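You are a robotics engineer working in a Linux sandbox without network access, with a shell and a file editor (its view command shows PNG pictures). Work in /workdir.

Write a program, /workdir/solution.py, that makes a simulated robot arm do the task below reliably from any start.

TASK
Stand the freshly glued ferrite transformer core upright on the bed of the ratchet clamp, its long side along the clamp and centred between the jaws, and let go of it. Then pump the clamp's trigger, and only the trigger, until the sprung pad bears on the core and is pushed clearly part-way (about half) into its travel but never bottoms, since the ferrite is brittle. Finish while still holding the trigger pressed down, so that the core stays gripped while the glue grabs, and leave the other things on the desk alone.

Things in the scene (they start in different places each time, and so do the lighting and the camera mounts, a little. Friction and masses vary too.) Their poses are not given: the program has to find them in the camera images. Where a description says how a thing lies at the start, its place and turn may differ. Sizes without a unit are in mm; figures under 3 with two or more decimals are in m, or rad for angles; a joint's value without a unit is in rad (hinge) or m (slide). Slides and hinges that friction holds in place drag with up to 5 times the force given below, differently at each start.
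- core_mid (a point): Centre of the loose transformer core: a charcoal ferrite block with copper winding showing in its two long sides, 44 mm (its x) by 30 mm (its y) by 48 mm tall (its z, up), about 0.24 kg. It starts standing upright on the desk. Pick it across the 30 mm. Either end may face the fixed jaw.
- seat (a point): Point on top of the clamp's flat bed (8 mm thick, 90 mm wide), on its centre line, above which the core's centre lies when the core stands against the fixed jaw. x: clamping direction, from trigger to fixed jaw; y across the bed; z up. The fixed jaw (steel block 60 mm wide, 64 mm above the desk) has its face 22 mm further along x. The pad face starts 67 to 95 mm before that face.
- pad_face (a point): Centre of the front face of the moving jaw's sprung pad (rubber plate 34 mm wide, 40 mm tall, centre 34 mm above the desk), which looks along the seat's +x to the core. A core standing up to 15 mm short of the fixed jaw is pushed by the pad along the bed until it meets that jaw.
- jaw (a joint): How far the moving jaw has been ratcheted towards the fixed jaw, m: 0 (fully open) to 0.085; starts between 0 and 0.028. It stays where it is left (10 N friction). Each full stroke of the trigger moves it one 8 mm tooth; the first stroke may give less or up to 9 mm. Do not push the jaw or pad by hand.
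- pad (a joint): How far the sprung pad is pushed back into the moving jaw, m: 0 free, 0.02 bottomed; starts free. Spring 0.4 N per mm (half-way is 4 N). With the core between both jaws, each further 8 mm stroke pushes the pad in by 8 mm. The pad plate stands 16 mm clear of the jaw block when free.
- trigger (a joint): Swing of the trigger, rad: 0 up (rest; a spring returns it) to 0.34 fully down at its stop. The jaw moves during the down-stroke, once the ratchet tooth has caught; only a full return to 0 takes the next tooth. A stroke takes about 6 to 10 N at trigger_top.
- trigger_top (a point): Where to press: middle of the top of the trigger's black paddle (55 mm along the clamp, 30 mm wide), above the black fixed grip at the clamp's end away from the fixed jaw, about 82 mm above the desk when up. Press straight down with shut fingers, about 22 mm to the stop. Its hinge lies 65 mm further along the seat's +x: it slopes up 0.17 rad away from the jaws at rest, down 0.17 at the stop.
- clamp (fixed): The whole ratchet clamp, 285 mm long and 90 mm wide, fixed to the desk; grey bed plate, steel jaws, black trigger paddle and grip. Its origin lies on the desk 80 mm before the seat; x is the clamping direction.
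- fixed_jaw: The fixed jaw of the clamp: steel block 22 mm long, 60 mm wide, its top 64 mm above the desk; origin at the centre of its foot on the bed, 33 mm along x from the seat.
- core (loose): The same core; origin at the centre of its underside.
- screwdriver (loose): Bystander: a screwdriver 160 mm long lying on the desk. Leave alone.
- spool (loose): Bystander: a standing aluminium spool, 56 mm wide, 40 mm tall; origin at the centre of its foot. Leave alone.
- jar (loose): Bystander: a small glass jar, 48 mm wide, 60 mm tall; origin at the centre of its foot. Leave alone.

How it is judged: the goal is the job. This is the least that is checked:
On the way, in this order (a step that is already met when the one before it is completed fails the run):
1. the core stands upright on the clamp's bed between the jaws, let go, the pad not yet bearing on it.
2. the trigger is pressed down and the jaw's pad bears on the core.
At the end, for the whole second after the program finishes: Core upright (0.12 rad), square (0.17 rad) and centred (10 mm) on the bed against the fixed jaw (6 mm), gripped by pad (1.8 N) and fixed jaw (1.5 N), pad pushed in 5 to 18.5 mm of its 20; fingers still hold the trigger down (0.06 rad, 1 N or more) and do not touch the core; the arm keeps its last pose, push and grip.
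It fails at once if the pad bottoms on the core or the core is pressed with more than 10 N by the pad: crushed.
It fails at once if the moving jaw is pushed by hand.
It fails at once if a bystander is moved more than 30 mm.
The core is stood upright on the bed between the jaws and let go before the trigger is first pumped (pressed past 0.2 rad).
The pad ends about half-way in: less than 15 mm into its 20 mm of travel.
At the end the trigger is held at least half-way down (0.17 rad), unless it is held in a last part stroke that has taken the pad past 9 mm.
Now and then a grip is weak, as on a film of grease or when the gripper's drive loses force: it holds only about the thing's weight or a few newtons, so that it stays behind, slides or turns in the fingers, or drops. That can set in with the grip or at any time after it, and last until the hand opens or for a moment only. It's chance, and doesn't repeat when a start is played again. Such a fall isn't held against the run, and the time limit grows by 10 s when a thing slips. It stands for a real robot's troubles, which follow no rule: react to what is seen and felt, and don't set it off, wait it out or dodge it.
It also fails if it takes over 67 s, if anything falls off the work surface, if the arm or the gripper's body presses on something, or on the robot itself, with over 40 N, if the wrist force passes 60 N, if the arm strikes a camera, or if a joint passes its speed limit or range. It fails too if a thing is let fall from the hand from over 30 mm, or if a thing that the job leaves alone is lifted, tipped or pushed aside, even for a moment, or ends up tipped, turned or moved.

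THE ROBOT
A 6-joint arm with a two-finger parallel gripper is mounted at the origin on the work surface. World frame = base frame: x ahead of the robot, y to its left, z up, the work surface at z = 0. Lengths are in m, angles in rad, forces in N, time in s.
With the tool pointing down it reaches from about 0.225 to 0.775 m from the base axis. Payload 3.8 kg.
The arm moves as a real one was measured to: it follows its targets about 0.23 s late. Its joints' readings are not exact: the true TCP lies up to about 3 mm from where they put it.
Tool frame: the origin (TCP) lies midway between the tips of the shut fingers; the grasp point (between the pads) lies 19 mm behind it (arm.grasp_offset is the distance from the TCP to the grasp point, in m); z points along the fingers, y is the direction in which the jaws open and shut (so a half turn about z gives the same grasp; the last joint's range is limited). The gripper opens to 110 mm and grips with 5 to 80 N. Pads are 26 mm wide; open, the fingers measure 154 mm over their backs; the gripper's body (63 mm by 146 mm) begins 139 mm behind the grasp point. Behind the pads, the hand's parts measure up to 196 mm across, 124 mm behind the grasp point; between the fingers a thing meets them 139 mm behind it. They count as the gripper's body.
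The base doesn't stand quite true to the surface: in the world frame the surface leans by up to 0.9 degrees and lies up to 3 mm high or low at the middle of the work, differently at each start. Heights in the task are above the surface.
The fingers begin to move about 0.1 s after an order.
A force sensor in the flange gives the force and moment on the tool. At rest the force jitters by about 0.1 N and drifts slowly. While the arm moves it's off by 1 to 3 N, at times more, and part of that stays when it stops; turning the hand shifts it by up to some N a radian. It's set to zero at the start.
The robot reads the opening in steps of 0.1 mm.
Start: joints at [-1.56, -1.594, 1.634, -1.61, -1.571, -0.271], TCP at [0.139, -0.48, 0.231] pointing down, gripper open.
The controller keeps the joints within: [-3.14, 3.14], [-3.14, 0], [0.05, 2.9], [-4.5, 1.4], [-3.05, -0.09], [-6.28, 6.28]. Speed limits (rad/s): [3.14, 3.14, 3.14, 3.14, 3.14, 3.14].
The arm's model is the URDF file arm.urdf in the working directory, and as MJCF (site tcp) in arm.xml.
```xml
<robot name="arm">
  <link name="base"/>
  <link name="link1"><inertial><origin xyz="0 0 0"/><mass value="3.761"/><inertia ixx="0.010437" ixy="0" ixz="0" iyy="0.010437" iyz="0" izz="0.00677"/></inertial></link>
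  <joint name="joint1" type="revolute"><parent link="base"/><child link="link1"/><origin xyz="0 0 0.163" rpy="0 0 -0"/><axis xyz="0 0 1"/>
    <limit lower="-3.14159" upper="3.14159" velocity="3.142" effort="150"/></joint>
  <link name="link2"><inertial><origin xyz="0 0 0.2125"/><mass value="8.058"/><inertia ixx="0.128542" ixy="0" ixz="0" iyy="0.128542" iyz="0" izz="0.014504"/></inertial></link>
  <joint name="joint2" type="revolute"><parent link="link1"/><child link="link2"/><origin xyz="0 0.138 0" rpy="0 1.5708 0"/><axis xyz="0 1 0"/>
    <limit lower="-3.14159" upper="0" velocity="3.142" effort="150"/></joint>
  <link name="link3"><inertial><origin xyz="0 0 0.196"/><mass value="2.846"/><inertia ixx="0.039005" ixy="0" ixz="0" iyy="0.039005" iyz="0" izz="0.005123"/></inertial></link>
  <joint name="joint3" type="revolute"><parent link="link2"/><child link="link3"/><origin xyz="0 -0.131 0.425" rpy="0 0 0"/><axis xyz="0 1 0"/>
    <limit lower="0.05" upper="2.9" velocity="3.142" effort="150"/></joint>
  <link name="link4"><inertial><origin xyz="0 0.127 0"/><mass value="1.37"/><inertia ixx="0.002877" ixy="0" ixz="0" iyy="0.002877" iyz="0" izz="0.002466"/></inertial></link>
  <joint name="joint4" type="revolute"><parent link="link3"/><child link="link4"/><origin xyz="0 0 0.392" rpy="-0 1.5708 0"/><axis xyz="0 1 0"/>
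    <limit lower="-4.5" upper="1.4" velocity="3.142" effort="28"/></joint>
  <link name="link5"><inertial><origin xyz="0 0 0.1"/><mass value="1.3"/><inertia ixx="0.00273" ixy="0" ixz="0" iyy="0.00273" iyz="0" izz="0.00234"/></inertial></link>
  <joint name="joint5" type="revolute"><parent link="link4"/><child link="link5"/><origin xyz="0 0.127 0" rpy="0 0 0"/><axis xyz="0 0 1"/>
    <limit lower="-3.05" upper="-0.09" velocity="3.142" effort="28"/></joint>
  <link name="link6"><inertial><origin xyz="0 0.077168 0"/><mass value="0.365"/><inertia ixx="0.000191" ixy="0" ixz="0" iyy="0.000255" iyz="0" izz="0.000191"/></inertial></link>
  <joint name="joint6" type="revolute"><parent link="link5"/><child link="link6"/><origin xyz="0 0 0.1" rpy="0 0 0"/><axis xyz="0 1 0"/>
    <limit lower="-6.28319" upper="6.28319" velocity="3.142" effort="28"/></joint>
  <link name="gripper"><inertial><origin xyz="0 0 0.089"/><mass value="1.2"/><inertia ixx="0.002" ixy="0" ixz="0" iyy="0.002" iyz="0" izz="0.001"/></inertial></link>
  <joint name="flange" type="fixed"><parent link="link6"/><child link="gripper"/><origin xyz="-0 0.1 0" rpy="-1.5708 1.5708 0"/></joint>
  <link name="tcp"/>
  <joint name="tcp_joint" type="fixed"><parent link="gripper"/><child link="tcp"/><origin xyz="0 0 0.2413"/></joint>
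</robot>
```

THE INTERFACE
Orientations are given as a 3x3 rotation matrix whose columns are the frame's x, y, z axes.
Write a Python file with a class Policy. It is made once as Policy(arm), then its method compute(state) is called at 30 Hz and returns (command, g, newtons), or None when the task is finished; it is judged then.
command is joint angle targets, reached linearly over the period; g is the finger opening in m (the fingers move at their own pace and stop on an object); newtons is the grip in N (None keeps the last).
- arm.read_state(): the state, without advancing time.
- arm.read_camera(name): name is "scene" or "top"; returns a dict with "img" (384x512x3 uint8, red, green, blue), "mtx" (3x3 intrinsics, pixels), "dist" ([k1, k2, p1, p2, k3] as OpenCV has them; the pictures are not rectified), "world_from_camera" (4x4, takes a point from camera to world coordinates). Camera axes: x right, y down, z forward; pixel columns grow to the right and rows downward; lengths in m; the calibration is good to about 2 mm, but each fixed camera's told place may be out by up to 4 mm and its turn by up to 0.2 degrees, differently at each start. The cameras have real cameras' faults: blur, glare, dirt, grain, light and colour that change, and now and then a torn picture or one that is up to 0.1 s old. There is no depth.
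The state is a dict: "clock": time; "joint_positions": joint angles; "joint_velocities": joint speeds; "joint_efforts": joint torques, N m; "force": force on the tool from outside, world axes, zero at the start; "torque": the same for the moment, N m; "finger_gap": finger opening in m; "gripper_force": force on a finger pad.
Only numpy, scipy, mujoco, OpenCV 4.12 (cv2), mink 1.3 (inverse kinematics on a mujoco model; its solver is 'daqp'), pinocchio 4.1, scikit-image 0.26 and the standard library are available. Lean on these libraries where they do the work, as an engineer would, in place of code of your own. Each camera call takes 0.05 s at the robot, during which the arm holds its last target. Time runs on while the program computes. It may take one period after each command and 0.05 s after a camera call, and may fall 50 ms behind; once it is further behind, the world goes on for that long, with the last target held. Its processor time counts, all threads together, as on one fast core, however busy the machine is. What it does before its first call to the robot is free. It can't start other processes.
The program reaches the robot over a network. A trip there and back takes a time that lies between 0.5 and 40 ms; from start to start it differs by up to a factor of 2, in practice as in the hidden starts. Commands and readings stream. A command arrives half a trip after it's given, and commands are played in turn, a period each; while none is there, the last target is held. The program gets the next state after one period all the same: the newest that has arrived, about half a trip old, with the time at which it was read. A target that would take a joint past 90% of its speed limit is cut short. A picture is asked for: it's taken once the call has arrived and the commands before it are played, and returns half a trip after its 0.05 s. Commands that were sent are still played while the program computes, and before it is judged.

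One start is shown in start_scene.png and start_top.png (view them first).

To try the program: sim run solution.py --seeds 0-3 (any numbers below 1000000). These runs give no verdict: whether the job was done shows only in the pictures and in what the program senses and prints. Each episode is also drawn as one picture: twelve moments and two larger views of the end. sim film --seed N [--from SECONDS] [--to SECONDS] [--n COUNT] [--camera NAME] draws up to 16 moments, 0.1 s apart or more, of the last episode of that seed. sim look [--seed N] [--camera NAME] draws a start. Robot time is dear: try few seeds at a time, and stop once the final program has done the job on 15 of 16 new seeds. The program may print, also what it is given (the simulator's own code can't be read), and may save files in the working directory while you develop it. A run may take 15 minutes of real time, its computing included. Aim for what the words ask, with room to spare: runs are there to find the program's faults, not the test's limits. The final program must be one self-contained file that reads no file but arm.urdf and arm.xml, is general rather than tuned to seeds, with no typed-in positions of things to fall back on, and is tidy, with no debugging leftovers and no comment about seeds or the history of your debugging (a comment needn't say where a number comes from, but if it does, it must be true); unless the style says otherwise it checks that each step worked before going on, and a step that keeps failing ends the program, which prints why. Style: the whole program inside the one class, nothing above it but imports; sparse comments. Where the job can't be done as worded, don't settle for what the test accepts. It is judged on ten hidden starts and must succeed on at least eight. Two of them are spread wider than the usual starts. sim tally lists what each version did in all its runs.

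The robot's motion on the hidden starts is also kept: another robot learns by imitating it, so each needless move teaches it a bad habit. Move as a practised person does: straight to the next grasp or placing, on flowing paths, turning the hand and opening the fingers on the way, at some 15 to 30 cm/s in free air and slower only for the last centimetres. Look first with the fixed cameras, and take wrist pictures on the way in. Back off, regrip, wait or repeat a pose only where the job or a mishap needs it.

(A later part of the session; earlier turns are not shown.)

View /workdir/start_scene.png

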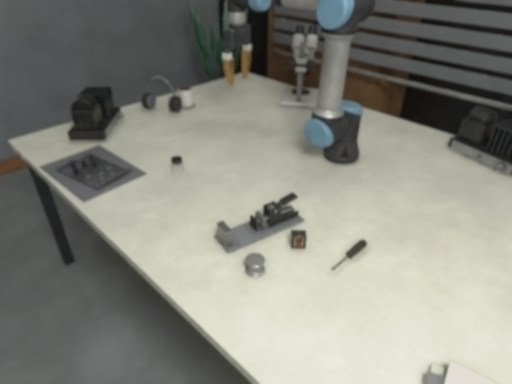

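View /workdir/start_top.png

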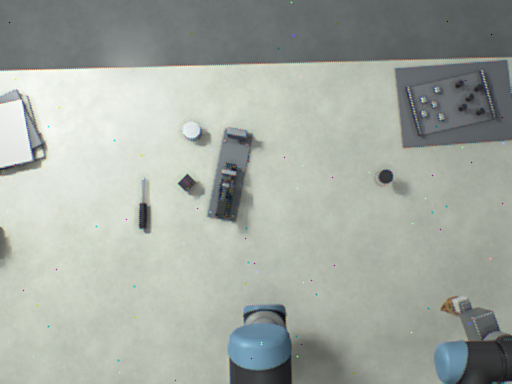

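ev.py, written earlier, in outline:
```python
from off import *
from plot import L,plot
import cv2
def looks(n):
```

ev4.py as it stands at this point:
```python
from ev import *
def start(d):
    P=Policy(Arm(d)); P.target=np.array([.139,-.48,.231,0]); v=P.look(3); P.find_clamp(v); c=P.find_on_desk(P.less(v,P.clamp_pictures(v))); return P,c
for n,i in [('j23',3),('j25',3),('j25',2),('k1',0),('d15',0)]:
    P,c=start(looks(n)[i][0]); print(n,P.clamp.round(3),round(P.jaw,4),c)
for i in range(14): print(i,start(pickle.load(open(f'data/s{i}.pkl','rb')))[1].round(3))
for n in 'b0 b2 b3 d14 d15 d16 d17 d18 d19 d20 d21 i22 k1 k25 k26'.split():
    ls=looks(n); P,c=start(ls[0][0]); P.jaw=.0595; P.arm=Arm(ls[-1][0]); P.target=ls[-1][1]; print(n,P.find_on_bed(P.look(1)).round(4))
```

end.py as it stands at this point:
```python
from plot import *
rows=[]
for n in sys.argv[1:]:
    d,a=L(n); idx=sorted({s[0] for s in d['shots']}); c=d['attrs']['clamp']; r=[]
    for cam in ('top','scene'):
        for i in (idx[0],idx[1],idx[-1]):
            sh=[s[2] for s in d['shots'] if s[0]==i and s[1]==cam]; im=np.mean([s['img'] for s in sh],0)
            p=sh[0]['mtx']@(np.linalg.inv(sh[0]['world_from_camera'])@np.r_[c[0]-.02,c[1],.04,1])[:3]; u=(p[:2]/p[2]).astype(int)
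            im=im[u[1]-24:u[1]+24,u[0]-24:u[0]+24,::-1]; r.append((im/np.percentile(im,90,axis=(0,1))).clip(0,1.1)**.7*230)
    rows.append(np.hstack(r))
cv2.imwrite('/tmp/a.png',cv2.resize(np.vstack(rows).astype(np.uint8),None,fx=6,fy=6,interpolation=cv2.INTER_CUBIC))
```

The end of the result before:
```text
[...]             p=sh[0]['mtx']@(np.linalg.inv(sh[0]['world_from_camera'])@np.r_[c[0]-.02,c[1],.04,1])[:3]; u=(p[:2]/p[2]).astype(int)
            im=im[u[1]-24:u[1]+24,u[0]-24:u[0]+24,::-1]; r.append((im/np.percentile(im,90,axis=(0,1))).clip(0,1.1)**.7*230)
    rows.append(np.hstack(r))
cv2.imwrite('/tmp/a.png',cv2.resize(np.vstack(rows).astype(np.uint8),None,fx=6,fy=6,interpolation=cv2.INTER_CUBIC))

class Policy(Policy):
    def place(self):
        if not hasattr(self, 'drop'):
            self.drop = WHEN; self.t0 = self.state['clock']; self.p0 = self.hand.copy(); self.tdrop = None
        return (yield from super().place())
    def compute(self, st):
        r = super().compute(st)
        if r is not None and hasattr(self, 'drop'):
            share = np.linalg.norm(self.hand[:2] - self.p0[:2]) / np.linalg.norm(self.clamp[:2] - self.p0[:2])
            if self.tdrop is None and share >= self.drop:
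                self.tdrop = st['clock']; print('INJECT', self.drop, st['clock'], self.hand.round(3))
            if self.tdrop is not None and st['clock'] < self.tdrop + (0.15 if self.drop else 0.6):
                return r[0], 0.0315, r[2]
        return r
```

```bash
cd /workdir && cat > ev12.py <<'E'
from ev import *
from multiprocessing import Pool
def one(i):
    d=pickle.load(open(f'data/s{i}.pkl','rb')); P=Policy(Arm(d)); P.target=np.array([.139,-.48,.231,0]); v=P.look(3); P.find_clamp(v); c=P.find_on_desk(P.less(v,P.clamp_pictures(v))); raw=v[0].grey.copy(); P.remember_desk(v)
    x,y=P.in_clamp_frame(c[:2]); m=-min((P.CONTACT-P.jaw)/2,.014); b=P.on_clamp([m,np.sign(y)*min(abs(y)+abs(x-m)/3,.11),0]); free=P.way_is_free(c,b)
    im=cv2.cvtColor((raw.clip(0,1.2)*200).astype(np.uint8),cv2.COLOR_GRAY2BGR)
    for u in P.project(v[0],np.c_[P.clutter,np.full(len(P.clutter),.02)]).astype(int)[::2]:
        if 0<=u[0]<512 and 0<=u[1]<384: im[u[1],u[0]]=(255,80,0)
    cv2.polylines(im,[P.project(v[0],np.array([c[:3],b,P.clamp[:3]])).astype(np.int32)],False,(0,160,0) if free else (0,0,255),2)
    t=im[100:250,100:350].copy(); cv2.putText(t,f'{i} {P.room_for_fingers(c)}',(3,145),0,.4,(0,0,0)); return t
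with Pool(4) as p: T=p.map(one,[306]+list(range(400,439)))
cv2.imwrite('/tmp/a.png',cv2.resize(np.vstack([np.hstack(T[i:i+5]) for i in range(0,40,5)]),None,fx=1.5,fy=1.5))
E
OMP_NUM_THREADS=1 OPENBLAS_NUM_THREADS=1 python3 ev12.py
```

View /tmp/a.png

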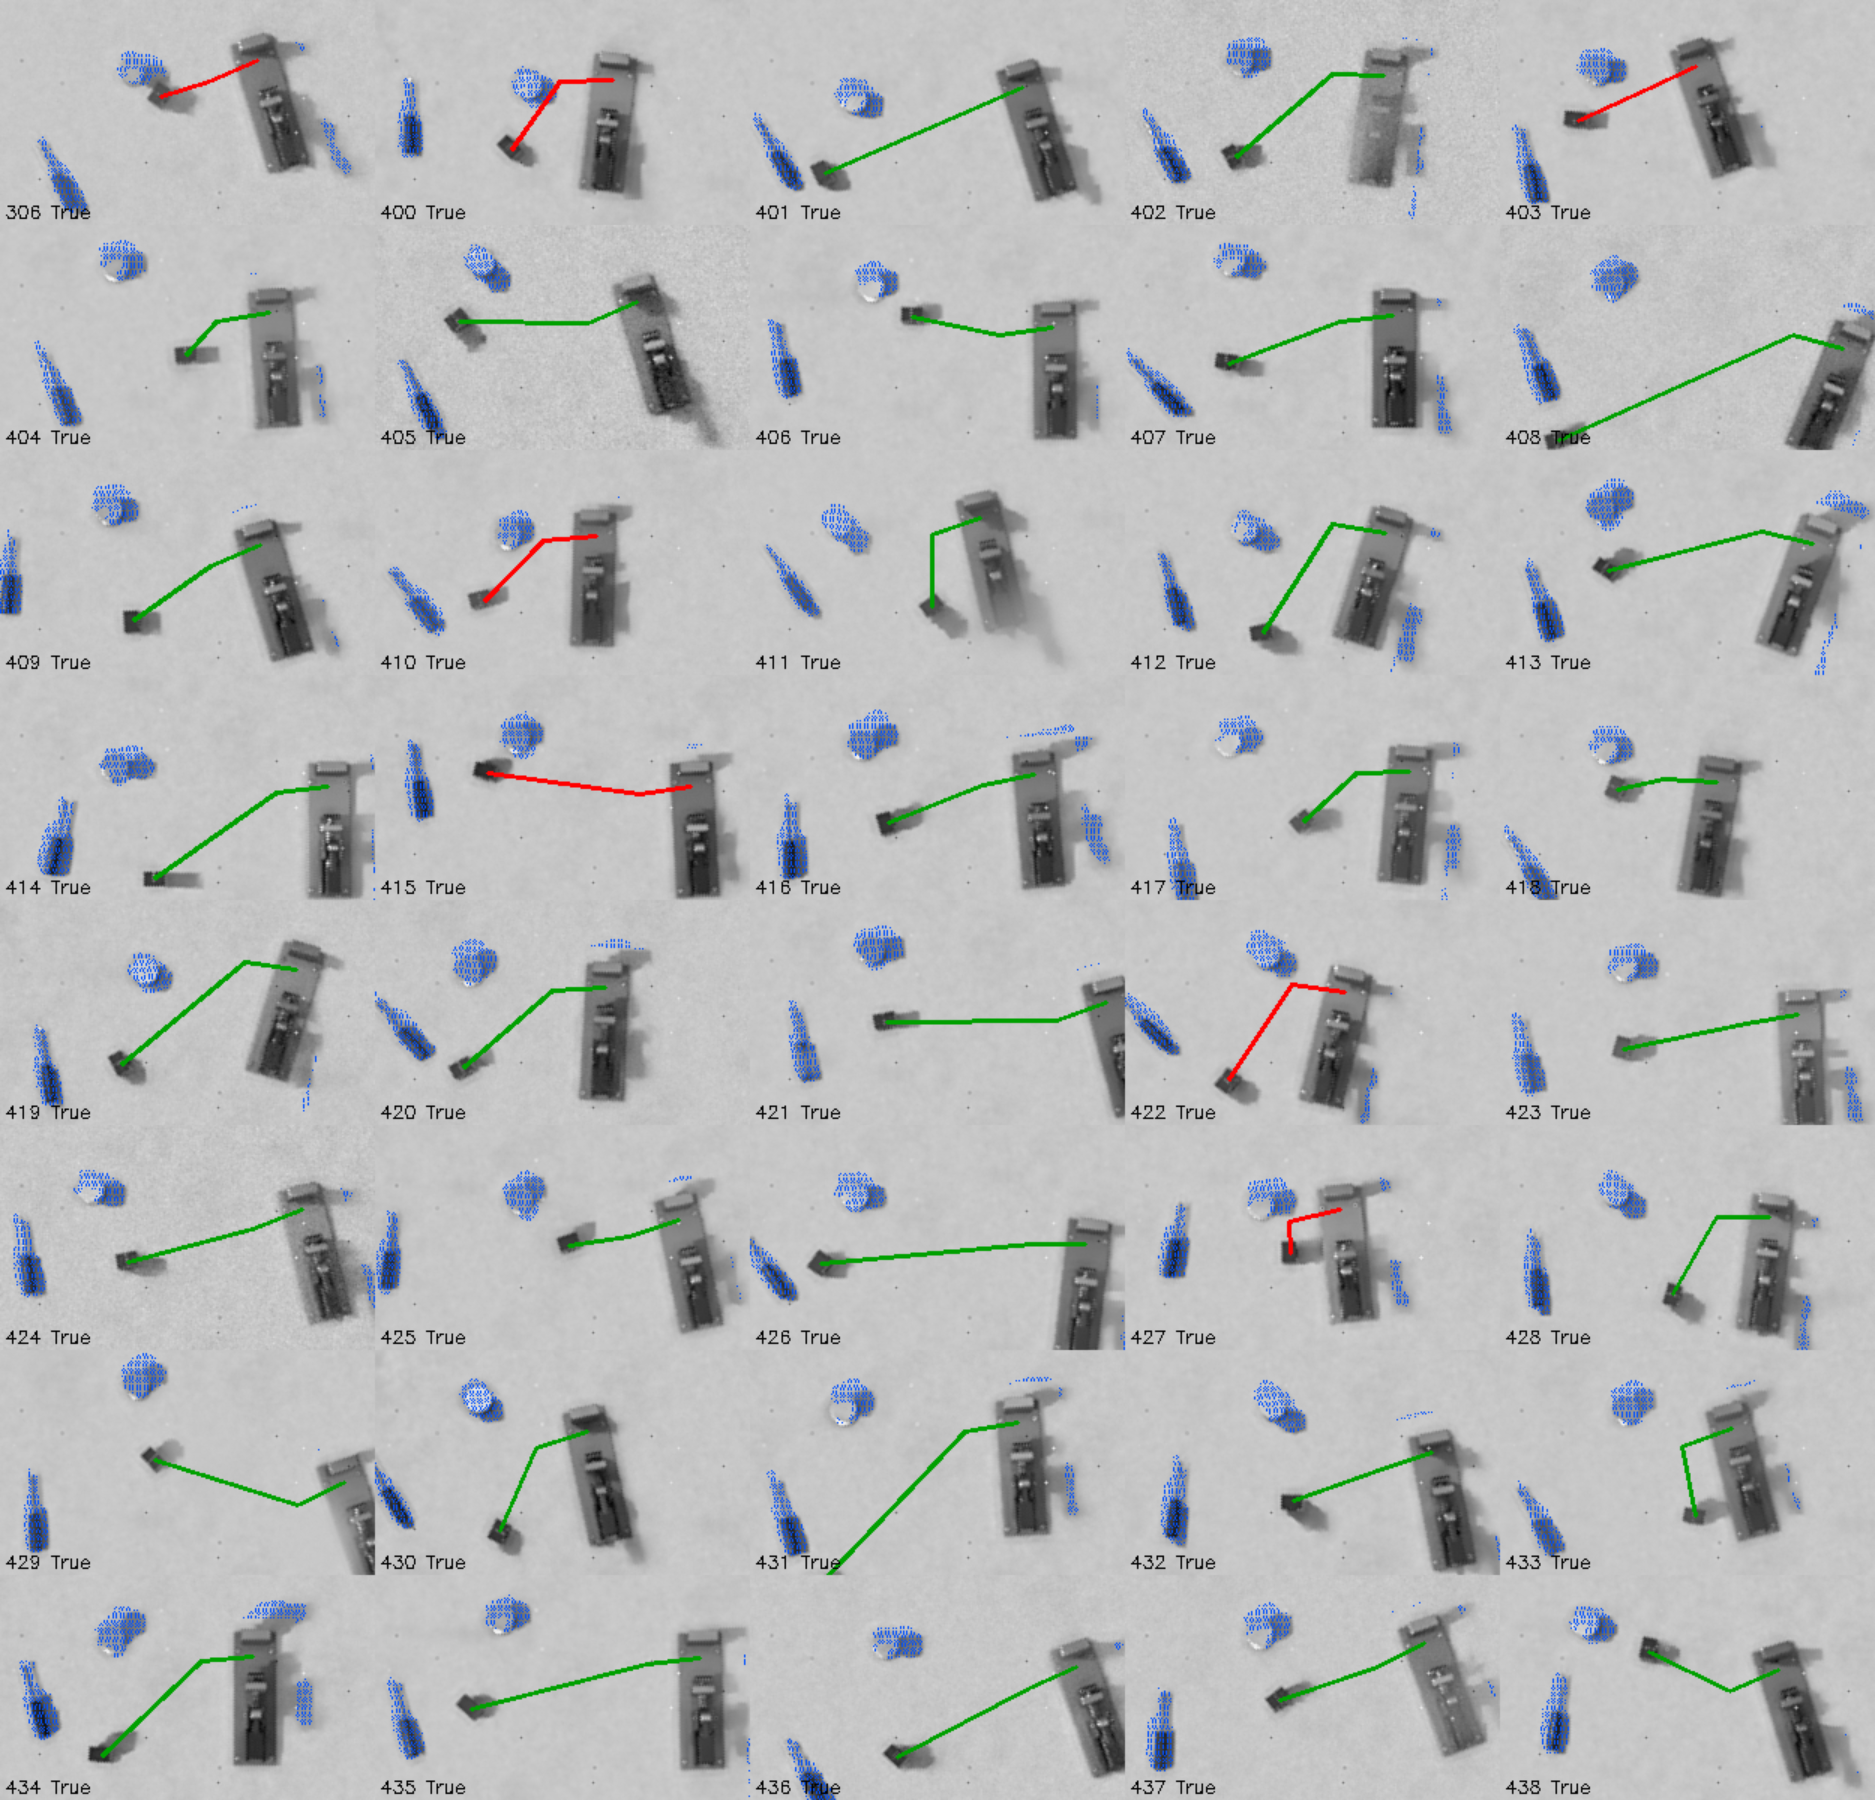

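```bash
cd /workdir && cat > ev13.py <<'E'
from ev import *
import glob,os
from multiprocessing import Pool
def one(n):
    try: ls=looks(n)
    except Exception as e: return ''
    s=[x for x in ls[1:] if len(x[0]['top'])==3]
    if not s: return ''
    P=Policy(Arm(ls[0][0])); P.side_error=0; P.target=np.array([.139,-.48,.231,0]); v=P.look(3); P.find_clamp(v); c=P.find_on_desk(P.less(v,P.clamp_pictures(v))); P.remember_desk(v); o=f'{n} start {c.round(3)}'
    for d,h in s[:3]:
        P.arm=Arm(d); P.target=h; vs=P.look(3)
        try:
            r=P.find_on_desk(P.less(vs,P.bare),True)
            o+=f' | desk {r.round(3)}' if r is not None else f' | bed {P.find_on_bed(vs,(0,-.8,.8,1.57),.02)}'
        except P.Failure as e: o+=f' | {e}'
    return o
N=sorted(os.path.basename(f)[:-4] for f in glob.glob('data/*.pkl') if not os.path.basename(f).startswith(('s','run')))
with Pool(4) as p: print('\n'.join(x for x in p.map(one,N) if x))
E
OMP_NUM_THREADS=1 OPENBLAS_NUM_THREADS=1 python3 ev13.py
```

```text
a2 start [0.494 0.29  0.    0.119] | bed [-0.0090177   0.00074363  0.0404539 ] | bed [-0.00900928  0.00063803  0.01867665] | bed [-0.00946553  0.00028136  0.04462495]
a3 start [ 0.329  0.26  -0.001  2.051] | bed [-0.01419309 -0.00584577 -0.01472622] | bed [-0.01422769 -0.00597065 -0.00766094] | bed [-0.01433294 -0.00628952 -0.01870823]
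b1 start [ 0.479  0.162 -0.001  0.74 ] | bed [-0.0076041   0.00209106  0.0149408 ] | bed [-0.00766054  0.0021283   0.01640929] | bed [-0.0075897   0.00206909  0.00523765]
c4 start [0.499 0.318 0.001 1.914] | desk [0.5   0.318 0.001 1.914] | desk [0.5   0.318 0.001 1.913] | desk [0.5   0.318 0.001 1.914]
c5 start [0.531 0.295 0.    2.688] | desk [0.531 0.295 0.    2.692] | desk [0.532 0.295 0.    2.684] | desk [0.532 0.295 0.    2.685]
c6 start [0.534 0.251 0.    1.837] | desk [0.534 0.251 0.    1.832] | desk [0.534 0.251 0.    1.831] | desk [0.534 0.251 0.    1.831]
i22 start [ 0.567  0.275 -0.001  2.271] | desk [ 0.565  0.273 -0.001  2.284]
i23 start [ 0.54   0.319 -0.     1.837] | the core has toppled onto its side | the core has toppled onto its side | the core has toppled onto its side
i25 start [ 0.452  0.086 -0.     2.089] | desk [ 0.453  0.085 -0.     2.151] | bed None | bed None
j0 start [0.563 0.305 0.001 2.808] | desk [0.581 0.123 0.    2.667] | the core has toppled onto its side
j23 start [ 0.54   0.319 -0.     1.837] | desk [ 0.566  0.216 -0.     2.384] | desk [ 0.605  0.104 -0.     2.371] | desk [ 0.644 -0.079  0.     2.646]
j25 start [ 0.452  0.086 -0.     2.089] | desk [ 0.505 -0.014 -0.     2.448] | desk [ 0.56  -0.107 -0.     2.722] | desk [ 0.598 -0.199 -0.    -0.11 ]
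k23 start [ 0.54   0.319 -0.     1.837] | the core has toppled onto its side
m100 start [ 0.523  0.199 -0.001  1.355] | bed [-0.01061664 -0.00005885 -0.04444321]
m103 start [ 0.455  0.079 -0.     0.21 ] | bed [-0.02198537  0.00036105  0.1358364 ]
m107 start [ 0.581  0.078 -0.001  2.288] | bed [-0.01458467 -0.00022905 -0.07032865]
n103 start [ 0.455  0.079 -0.     0.21 ] | bed [-0.02192199  0.00049442  0.13660835]
n20 start [ 0.431  0.276 -0.001  1.416] | desk [ 0.431  0.276 -0.001  1.321] | bed [-0.01209371 -0.00211693 -0.07713234]
p200 start [ 0.385  0.257 -0.     1.096] | bed [-0.01455572 -0.00078371  0.05127325]
p205 start [0.587 0.154 0.    2.585] | bed [-0.01127303 -0.00294591 -0.02183923]
v306 start [0.611 0.178 0.    2.594] | bed [-0.02178726 -0.00065593  0.26563282]
v411 start [ 0.482  0.095 -0.     2.181] | bed [-0.01653941 -0.00132787  0.09022083]
v427 start [ 0.552  0.162 -0.     0.081] | bed [-0.0070186   0.00112943 -0.060098  ]
v437 start [ 0.544  0.175 -0.001  2.239] | bed [-0.00804772 -0.00168524 -0.26954935]
```

```bash
cd /workdir && sim run solution.py --seeds 500-507 2>&1 | grep -v "^$"
```

```text
seed 500: ran (21.23 s, 0.5 s of it while the program computed)
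  peaks (forces smoothed over 0.04 s; joint_speed as a share of its limit): {'wrist_N': 26.39, 'joint_speed': 0.31}
  printed:
    Clamped: pad 8.5 mm in, core -2.0 mm off centre and turned -0.08 rad, trigger held with 16 N.
seed 501: ran (24.12 s, 0.7 s of it while the program computed)
  peaks (forces smoothed over 0.04 s; joint_speed as a share of its limit): {'wrist_N': 21.42, 'joint_speed': 0.29}
  printed:
    The core did not reach the bed; looking for it.
    Clamped: pad 8.5 mm in, core -1.1 mm off centre and turned +0.01 rad, trigger held with 15 N.
seed 502: ran (18.47 s, 0.4 s of it while the program computed)
  peaks (forces smoothed over 0.04 s; joint_speed as a share of its limit): {'wrist_N': 26.77, 'joint_speed': 0.61}
  printed:
    Clamped: pad 8.5 mm in, core -1.3 mm off centre and turned +0.04 rad, trigger held with 16 N.
seed 503: ran (20.22 s, 0.46 s of it while the program computed)
  peaks (forces smoothed over 0.04 s; joint_speed as a share of its limit): {'wrist_N': 23.9, 'joint_speed': 0.6}
  printed:
    Clamped: pad 8.5 mm in, core -2.9 mm off centre and turned +0.05 rad, trigger held with 14 N.
seed 504: ran (22.18 s, 0.82 s of it while the program computed)
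  peaks (forces smoothed over 0.04 s; joint_speed as a share of its limit): {'wrist_N': 23.01, 'joint_speed': 0.32}
  printed:
    Clamped: pad 8.5 mm in, core -1.1 mm off centre and turned +0.02 rad, trigger held with 13 N.
seed 505: ran (20.24 s, 0.88 s of it while the program computed)
  peaks (forces smoothed over 0.04 s; joint_speed as a share of its limit): {'wrist_N': 23.71, 'joint_speed': 0.65}
  printed:
    Clamped: pad 8.5 mm in, core -1.4 mm off centre and turned -0.01 rad, trigger held with 13 N.
seed 506: ran (21.44 s, 0.62 s of it while the program computed)
  peaks (forces smoothed over 0.04 s; joint_speed as a share of its limit): {'wrist_N': 25.32, 'joint_speed': 0.35}
  printed:
    Clamped: pad 8.5 mm in, core -1.2 mm off centre and turned +0.00 rad, trigger held with 16 N.
seed 507: ran (17.82 s, 0.43 s of it while the program computed)
  peaks (forces smoothed over 0.04 s; joint_speed as a share of its limit): {'wrist_N': 22.17, 'joint_speed': 0.35}
  printed:
    Clamped: pad 8.5 mm in, core +2.4 mm off centre and turned +0.05 rad, trigger held with 15 N.
seed 500 drawn, picture: /workdir/pics/film_125_500.png
seed 501 drawn, picture: /workdir/pics/film_125_501.png
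seed 502 drawn, picture: /workdir/pics/film_125_502.png
seed 503 drawn, picture: /workdir/pics/film_125_503.png
seed 504 drawn, picture: /workdir/pics/film_125_504.png
seed 505 drawn, picture: /workdir/pics/film_125_505.png
seed 506 drawn, picture: /workdir/pics/film_125_506.png
seed 507 drawn, picture: /workdir/pics/film_125_507.png
8 run
```

```bash
cd /workdir && sim run solution.py --seeds 508-515 2>&1 | grep -v "^$"
```

View /workdir/pics/film_125_501.png

```text
seed 508: ran (22.99 s, 0.68 s of it while the program computed)
  peaks (forces smoothed over 0.04 s; joint_speed as a share of its limit): {'wrist_N': 26.17, 'joint_speed': 0.26}
  printed:
    Clamped: pad 8.5 mm in, core -0.9 mm off centre and turned +0.02 rad, trigger held with 16 N.
seed 509: ran (19.47 s, 0.62 s of it while the program computed)
  peaks (forces smoothed over 0.04 s; joint_speed as a share of its limit): {'wrist_N': 23.99, 'joint_speed': 0.29}
  printed:
    Clamped: pad 8.5 mm in, core +3.3 mm off centre and turned +0.15 rad, trigger held with 14 N.
seed 510: ran (20.97 s, 0.44 s of it while the program computed)
  peaks (forces smoothed over 0.04 s; joint_speed as a share of its limit): {'wrist_N': 24.96, 'joint_speed': 0.45}
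  printed:
    Clamped: pad 8.5 mm in, core -1.7 mm off centre and turned -0.03 rad, trigger held with 16 N.
seed 511: ran (22.72 s, 0.84 s of it while the program computed)
  peaks (forces smoothed over 0.04 s; joint_speed as a share of its limit): {'wrist_N': 24.57, 'joint_speed': 0.55}
  printed:
    Clamped: pad 8.5 mm in, core -2.8 mm off centre and turned +0.02 rad, trigger held with 14 N.
seed 512: ran (19.02 s, 0.68 s of it while the program computed)
  peaks (forces smoothed over 0.04 s; joint_speed as a share of its limit): {'wrist_N': 24.08, 'joint_speed': 0.26}
  printed:
    Clamped: pad 8.5 mm in, core -5.3 mm off centre and turned -0.02 rad, trigger held with 15 N.
seed 513: ran (22.07 s, 0.76 s of it while the program computed)
  peaks (forces smoothed over 0.04 s; joint_speed as a share of its limit): {'wrist_N': 26.92, 'joint_speed': 0.31}
  printed:
    Clamped: pad 8.5 mm in, core +2.4 mm off centre and turned +0.05 rad, trigger held with 18 N.
seed 514: ran (21.17 s, 0.78 s of it while the program computed)
  peaks (forces smoothed over 0.04 s; joint_speed as a share of its limit): {'wrist_N': 30.42, 'joint_speed': 0.31}
  printed:
    Clamped: pad 8.5 mm in, core -3.3 mm off centre and turned -0.05 rad, trigger held with 16 N.
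seed 515: ran (22.52 s, 0.8 s of it while the program computed)
  peaks (forces smoothed over 0.04 s; joint_speed as a share of its limit): {'wrist_N': 25.88, 'joint_speed': 0.71}
  printed:
    Clamped: pad 8.5 mm in, core -3.8 mm off centre and turned +0.01 rad, trigger held with 14 N.
seed 508 drawn, picture: /workdir/pics/film_133_508.png
seed 509 drawn, picture: /workdir/pics/film_133_509.png
seed 510 drawn, picture: /workdir/pics/film_133_510.png
seed 511 drawn, picture: /workdir/pics/film_133_511.png
seed 512 drawn, picture: /workdir/pics/film_133_512.png
seed 513 drawn, picture: /workdir/pics/film_133_513.png
seed 514 drawn, picture: /workdir/pics/film_133_514.png
seed 515 drawn, picture: /workdir/pics/film_133_515.png
8 run
```

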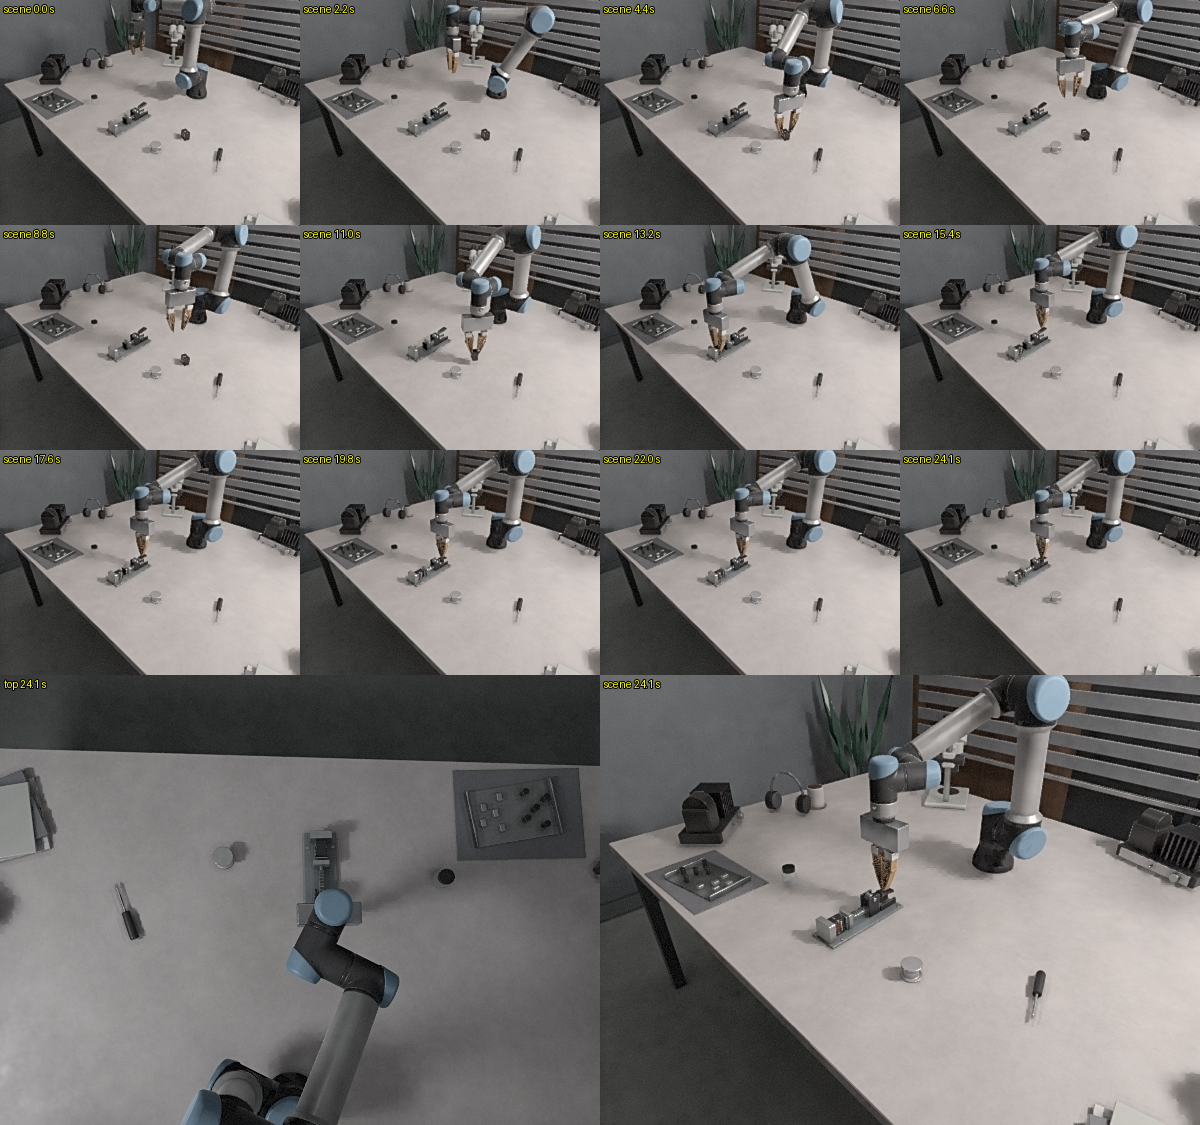

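```bash
cd /workdir && python3 - <<'E'
import cv2,glob,numpy as np
T=[]
for s in range(500,516):
    im=cv2.imread(sorted(glob.glob(f'pics/film_*_{s}.png'))[-1])
    a=im[800:910,270:400]; b=im[880:990,780:940]
    t=np.hstack([(x/np.percentile(x,80)).clip(0,1.15)**.8*220 for x in (a,b)]).astype(np.uint8)
    t=cv2.resize(t,None,fx=3,fy=3,interpolation=cv2.INTER_CUBIC); cv2.putText(t,str(s),(5,25),0,.9,(255,0,0),2); T.append(t)
for n,k in (('a',0),('b',8)): cv2.imwrite(f'/tmp/{n}.png',np.vstack([np.hstack(T[i:i+2]) for i in range(k,k+8,2)]))
E
sim tally | tail -15
```

View /tmp/a.png

View /tmp/b.png

```text
versions 1-11: 39 runs
version 12, dev1.py: 1 runs, on seeds 1; peak wrist force 24 N, highest fall 0 mm, largest shift of a thing to be left alone 0 mm
version 13, dev25.py: 1 runs, on seeds 25; peak wrist force 31 N, highest fall 4 mm, largest shift of a thing to be left alone 0 mm
version 14, dev26.py: 1 runs, on seeds 26; peak wrist force 24 N, highest fall 0 mm, largest shift of a thing to be left alone 0 mm
version 15, solution.py: 8 runs, on seeds 100-107; peak wrist force 26 N, highest fall 0 mm, largest shift of a thing to be left alone 0 mm
version 16, dev.py: 3 runs, on seeds 100,103,107; peak wrist force 26 N, highest fall 0 mm, largest shift of a thing to be left alone 0 mm
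version 17, dev.py: 2 runs, on seeds 20,103; peak wrist force 22 N, highest fall 0 mm, largest shift of a thing to be left alone 0 mm
version 18, solution.py: 8 runs, on seeds 200-207; peak wrist force 27 N, highest fall 0 mm, largest shift of a thing to be left alone 0 mm
version 19, dev.py: 2 runs, on seeds 200,205; peak wrist force 25 N, highest fall 0 mm, largest shift of a thing to be left alone 0 mm
version 20, solution.py: 8 runs, on seeds 300-307; peak wrist force 27 N, highest fall 0 mm, largest shift of a thing to be left alone 0 mm
version 21, cap.py: 40 runs, on seeds 306,400-438; peak wrist force 0 N, highest fall 0 mm, largest shift of a thing to be left alone 0 mm
version 22, dev.py: 4 runs, on seeds 306,411,427,437; peak wrist force 26 N, highest fall 0 mm, largest shift of a thing to be left alone 0 mm
version 23, solution.py as it stands: 16 runs, on seeds 500-515; peak wrist force 30 N, highest fall 0 mm, largest shift of a thing to be left alone 0 mm
```

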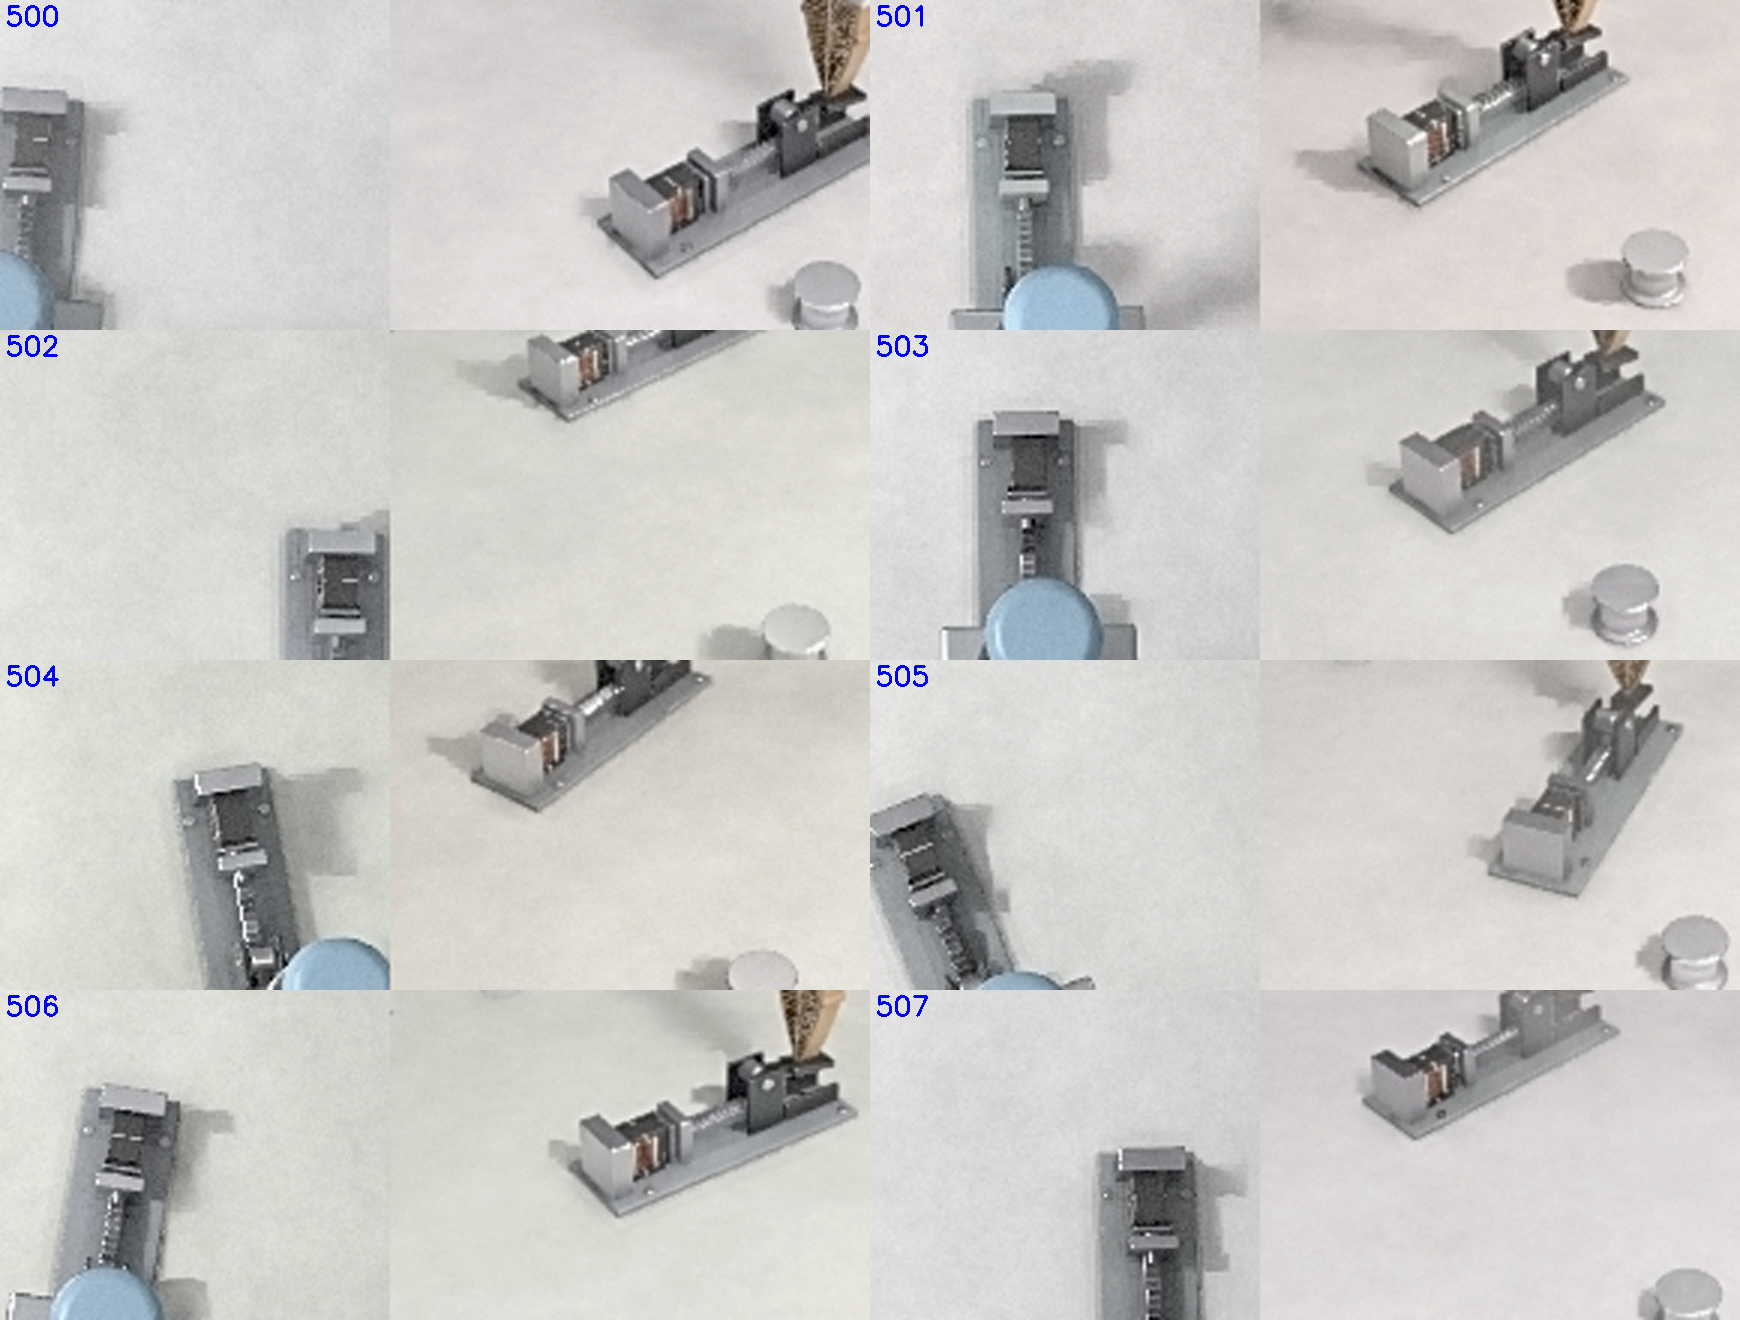

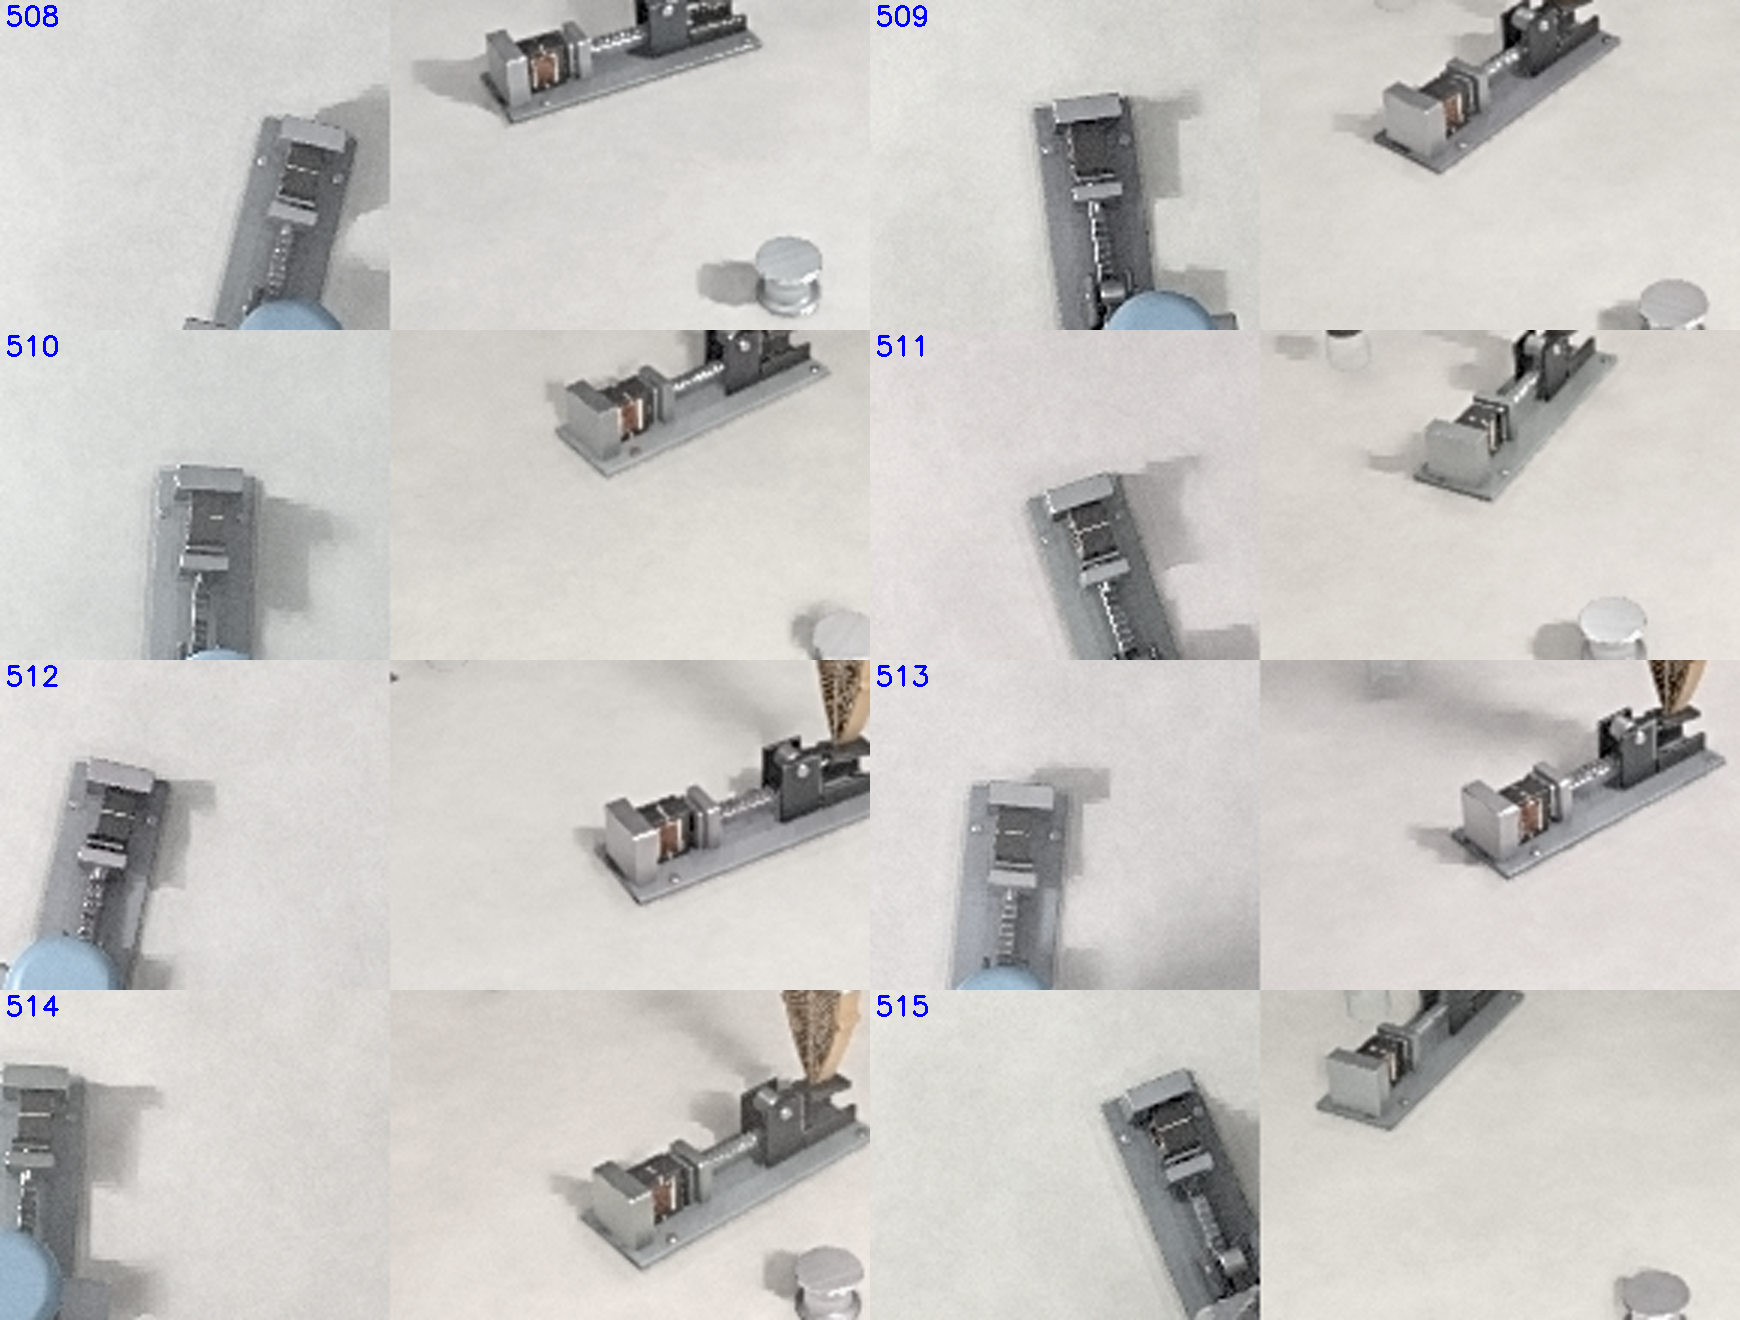

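```bash
cd /workdir && grep -nE "dbg|seed|pickle|open\(|print\(|#" solution.py | cut -c1-170; grep -nE "^[^ ]" solution.py; wc -l solution.py; awk 'length>125' solution.py; sim tally | head -3
```

```text
22:    STIFFNESS = 12000  # N/m, of the arm pressing down
26:    STROKE = 0.024  # travel of the fingertips from the trigger's rest to its stop
28:    TEETH = 0.0035 + TOOTH * np.arange(9)  # where full strokes leave the jaw
29:    CONTACT = 0.051  # jaw travel at which the pad meets the seated core
30:    GRIPPED = CONTACT + 0.006  # the first tooth past this leaves the pad 8.5 mm in, the next would leave it 16.5
33:    OVER = 0.135  # fingertip height that clears everything
36:    SHORT = 0.0055  # the core is set down this far before the fixed jaw
38:    FINE = 4  # supersampling of the drawn models
51:        self.side_error = 0.0  # how far across the bed the hand lands from where it aims
52:        self.heights, self.forces = [], []  # of the hand, at every step
67:            print("Stopped:", why)
71:    # ---------- the job ----------
88:                print("The core did not reach the bed; looking for it.")
93:                print("The core is not standing on the bed; looking for it.")
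99:                print("The core stands off its seat; setting it right.")
155:            level = 0.026 if self.way_is_free(start, beside) else 0.075  # a low drop is less apt to topple the core
171:        blend = [np.clip(path[0][2] - self.target[2] - 0.022, 0.008, 0.05)] + [0.05] * (len(path) - 1)  # lift first
181:                if in_gap and -push @ axis > max(5, push[2]):  # brushing the fixed jaw: give way
231:        if not last:  # far enough already with the trigger up: hold it just past half-way
241:        print(f"Clamped: pad {1000 * (self.jaw - self.CONTACT):.1f} mm in, core {1000 * seen[1]:+.1f} mm off centre "
268:    # ---------- motion ----------
362:    # ---------- pictures ----------
400:    # ---------- box models, drawn with their shadows and fitted to the pictures ----------
457:        shades[3 + np.flatnonzero(on_bed & (faces[:, 0] < 16))] = 0.65  # bed and fixed jaw are lighter than the rest
527:    # ---------- finding things ----------
571:        def model(p, k):  # x, y, yaw, jaw, slant of the light (2), shift of the second camera (2)
608:        def model(p, k, parts):  # x, y, yaw, slant of the light (2), shift of the second camera (2)
635:        handles = matches(self.boxes([(-38, 38, -10, 10, 0, 19)]))  # the screwdriver's is as dark as the core
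694:            core = self.fit(patches[:1], model, core, [0, 0, 0.07], [0.05, 0.05, 1], 3)  # yaw from above only
1:import functools
2:import itertools
3:from types import SimpleNamespace
5:import cv2
6:import mink
7:import mujoco
8:import numpy as np
11:class Policy:
704 solution.py
versions 1-11: 39 runs
version 12, dev1.py: 1 runs, on seeds 1; peak wrist force 24 N, highest fall 0 mm, largest shift of a thing to be left alone 0 mm
version 13, dev25.py: 1 runs, on seeds 25; peak wrist force 31 N, highest fall 4 mm, largest shift of a thing to be left alone 0 mm
```

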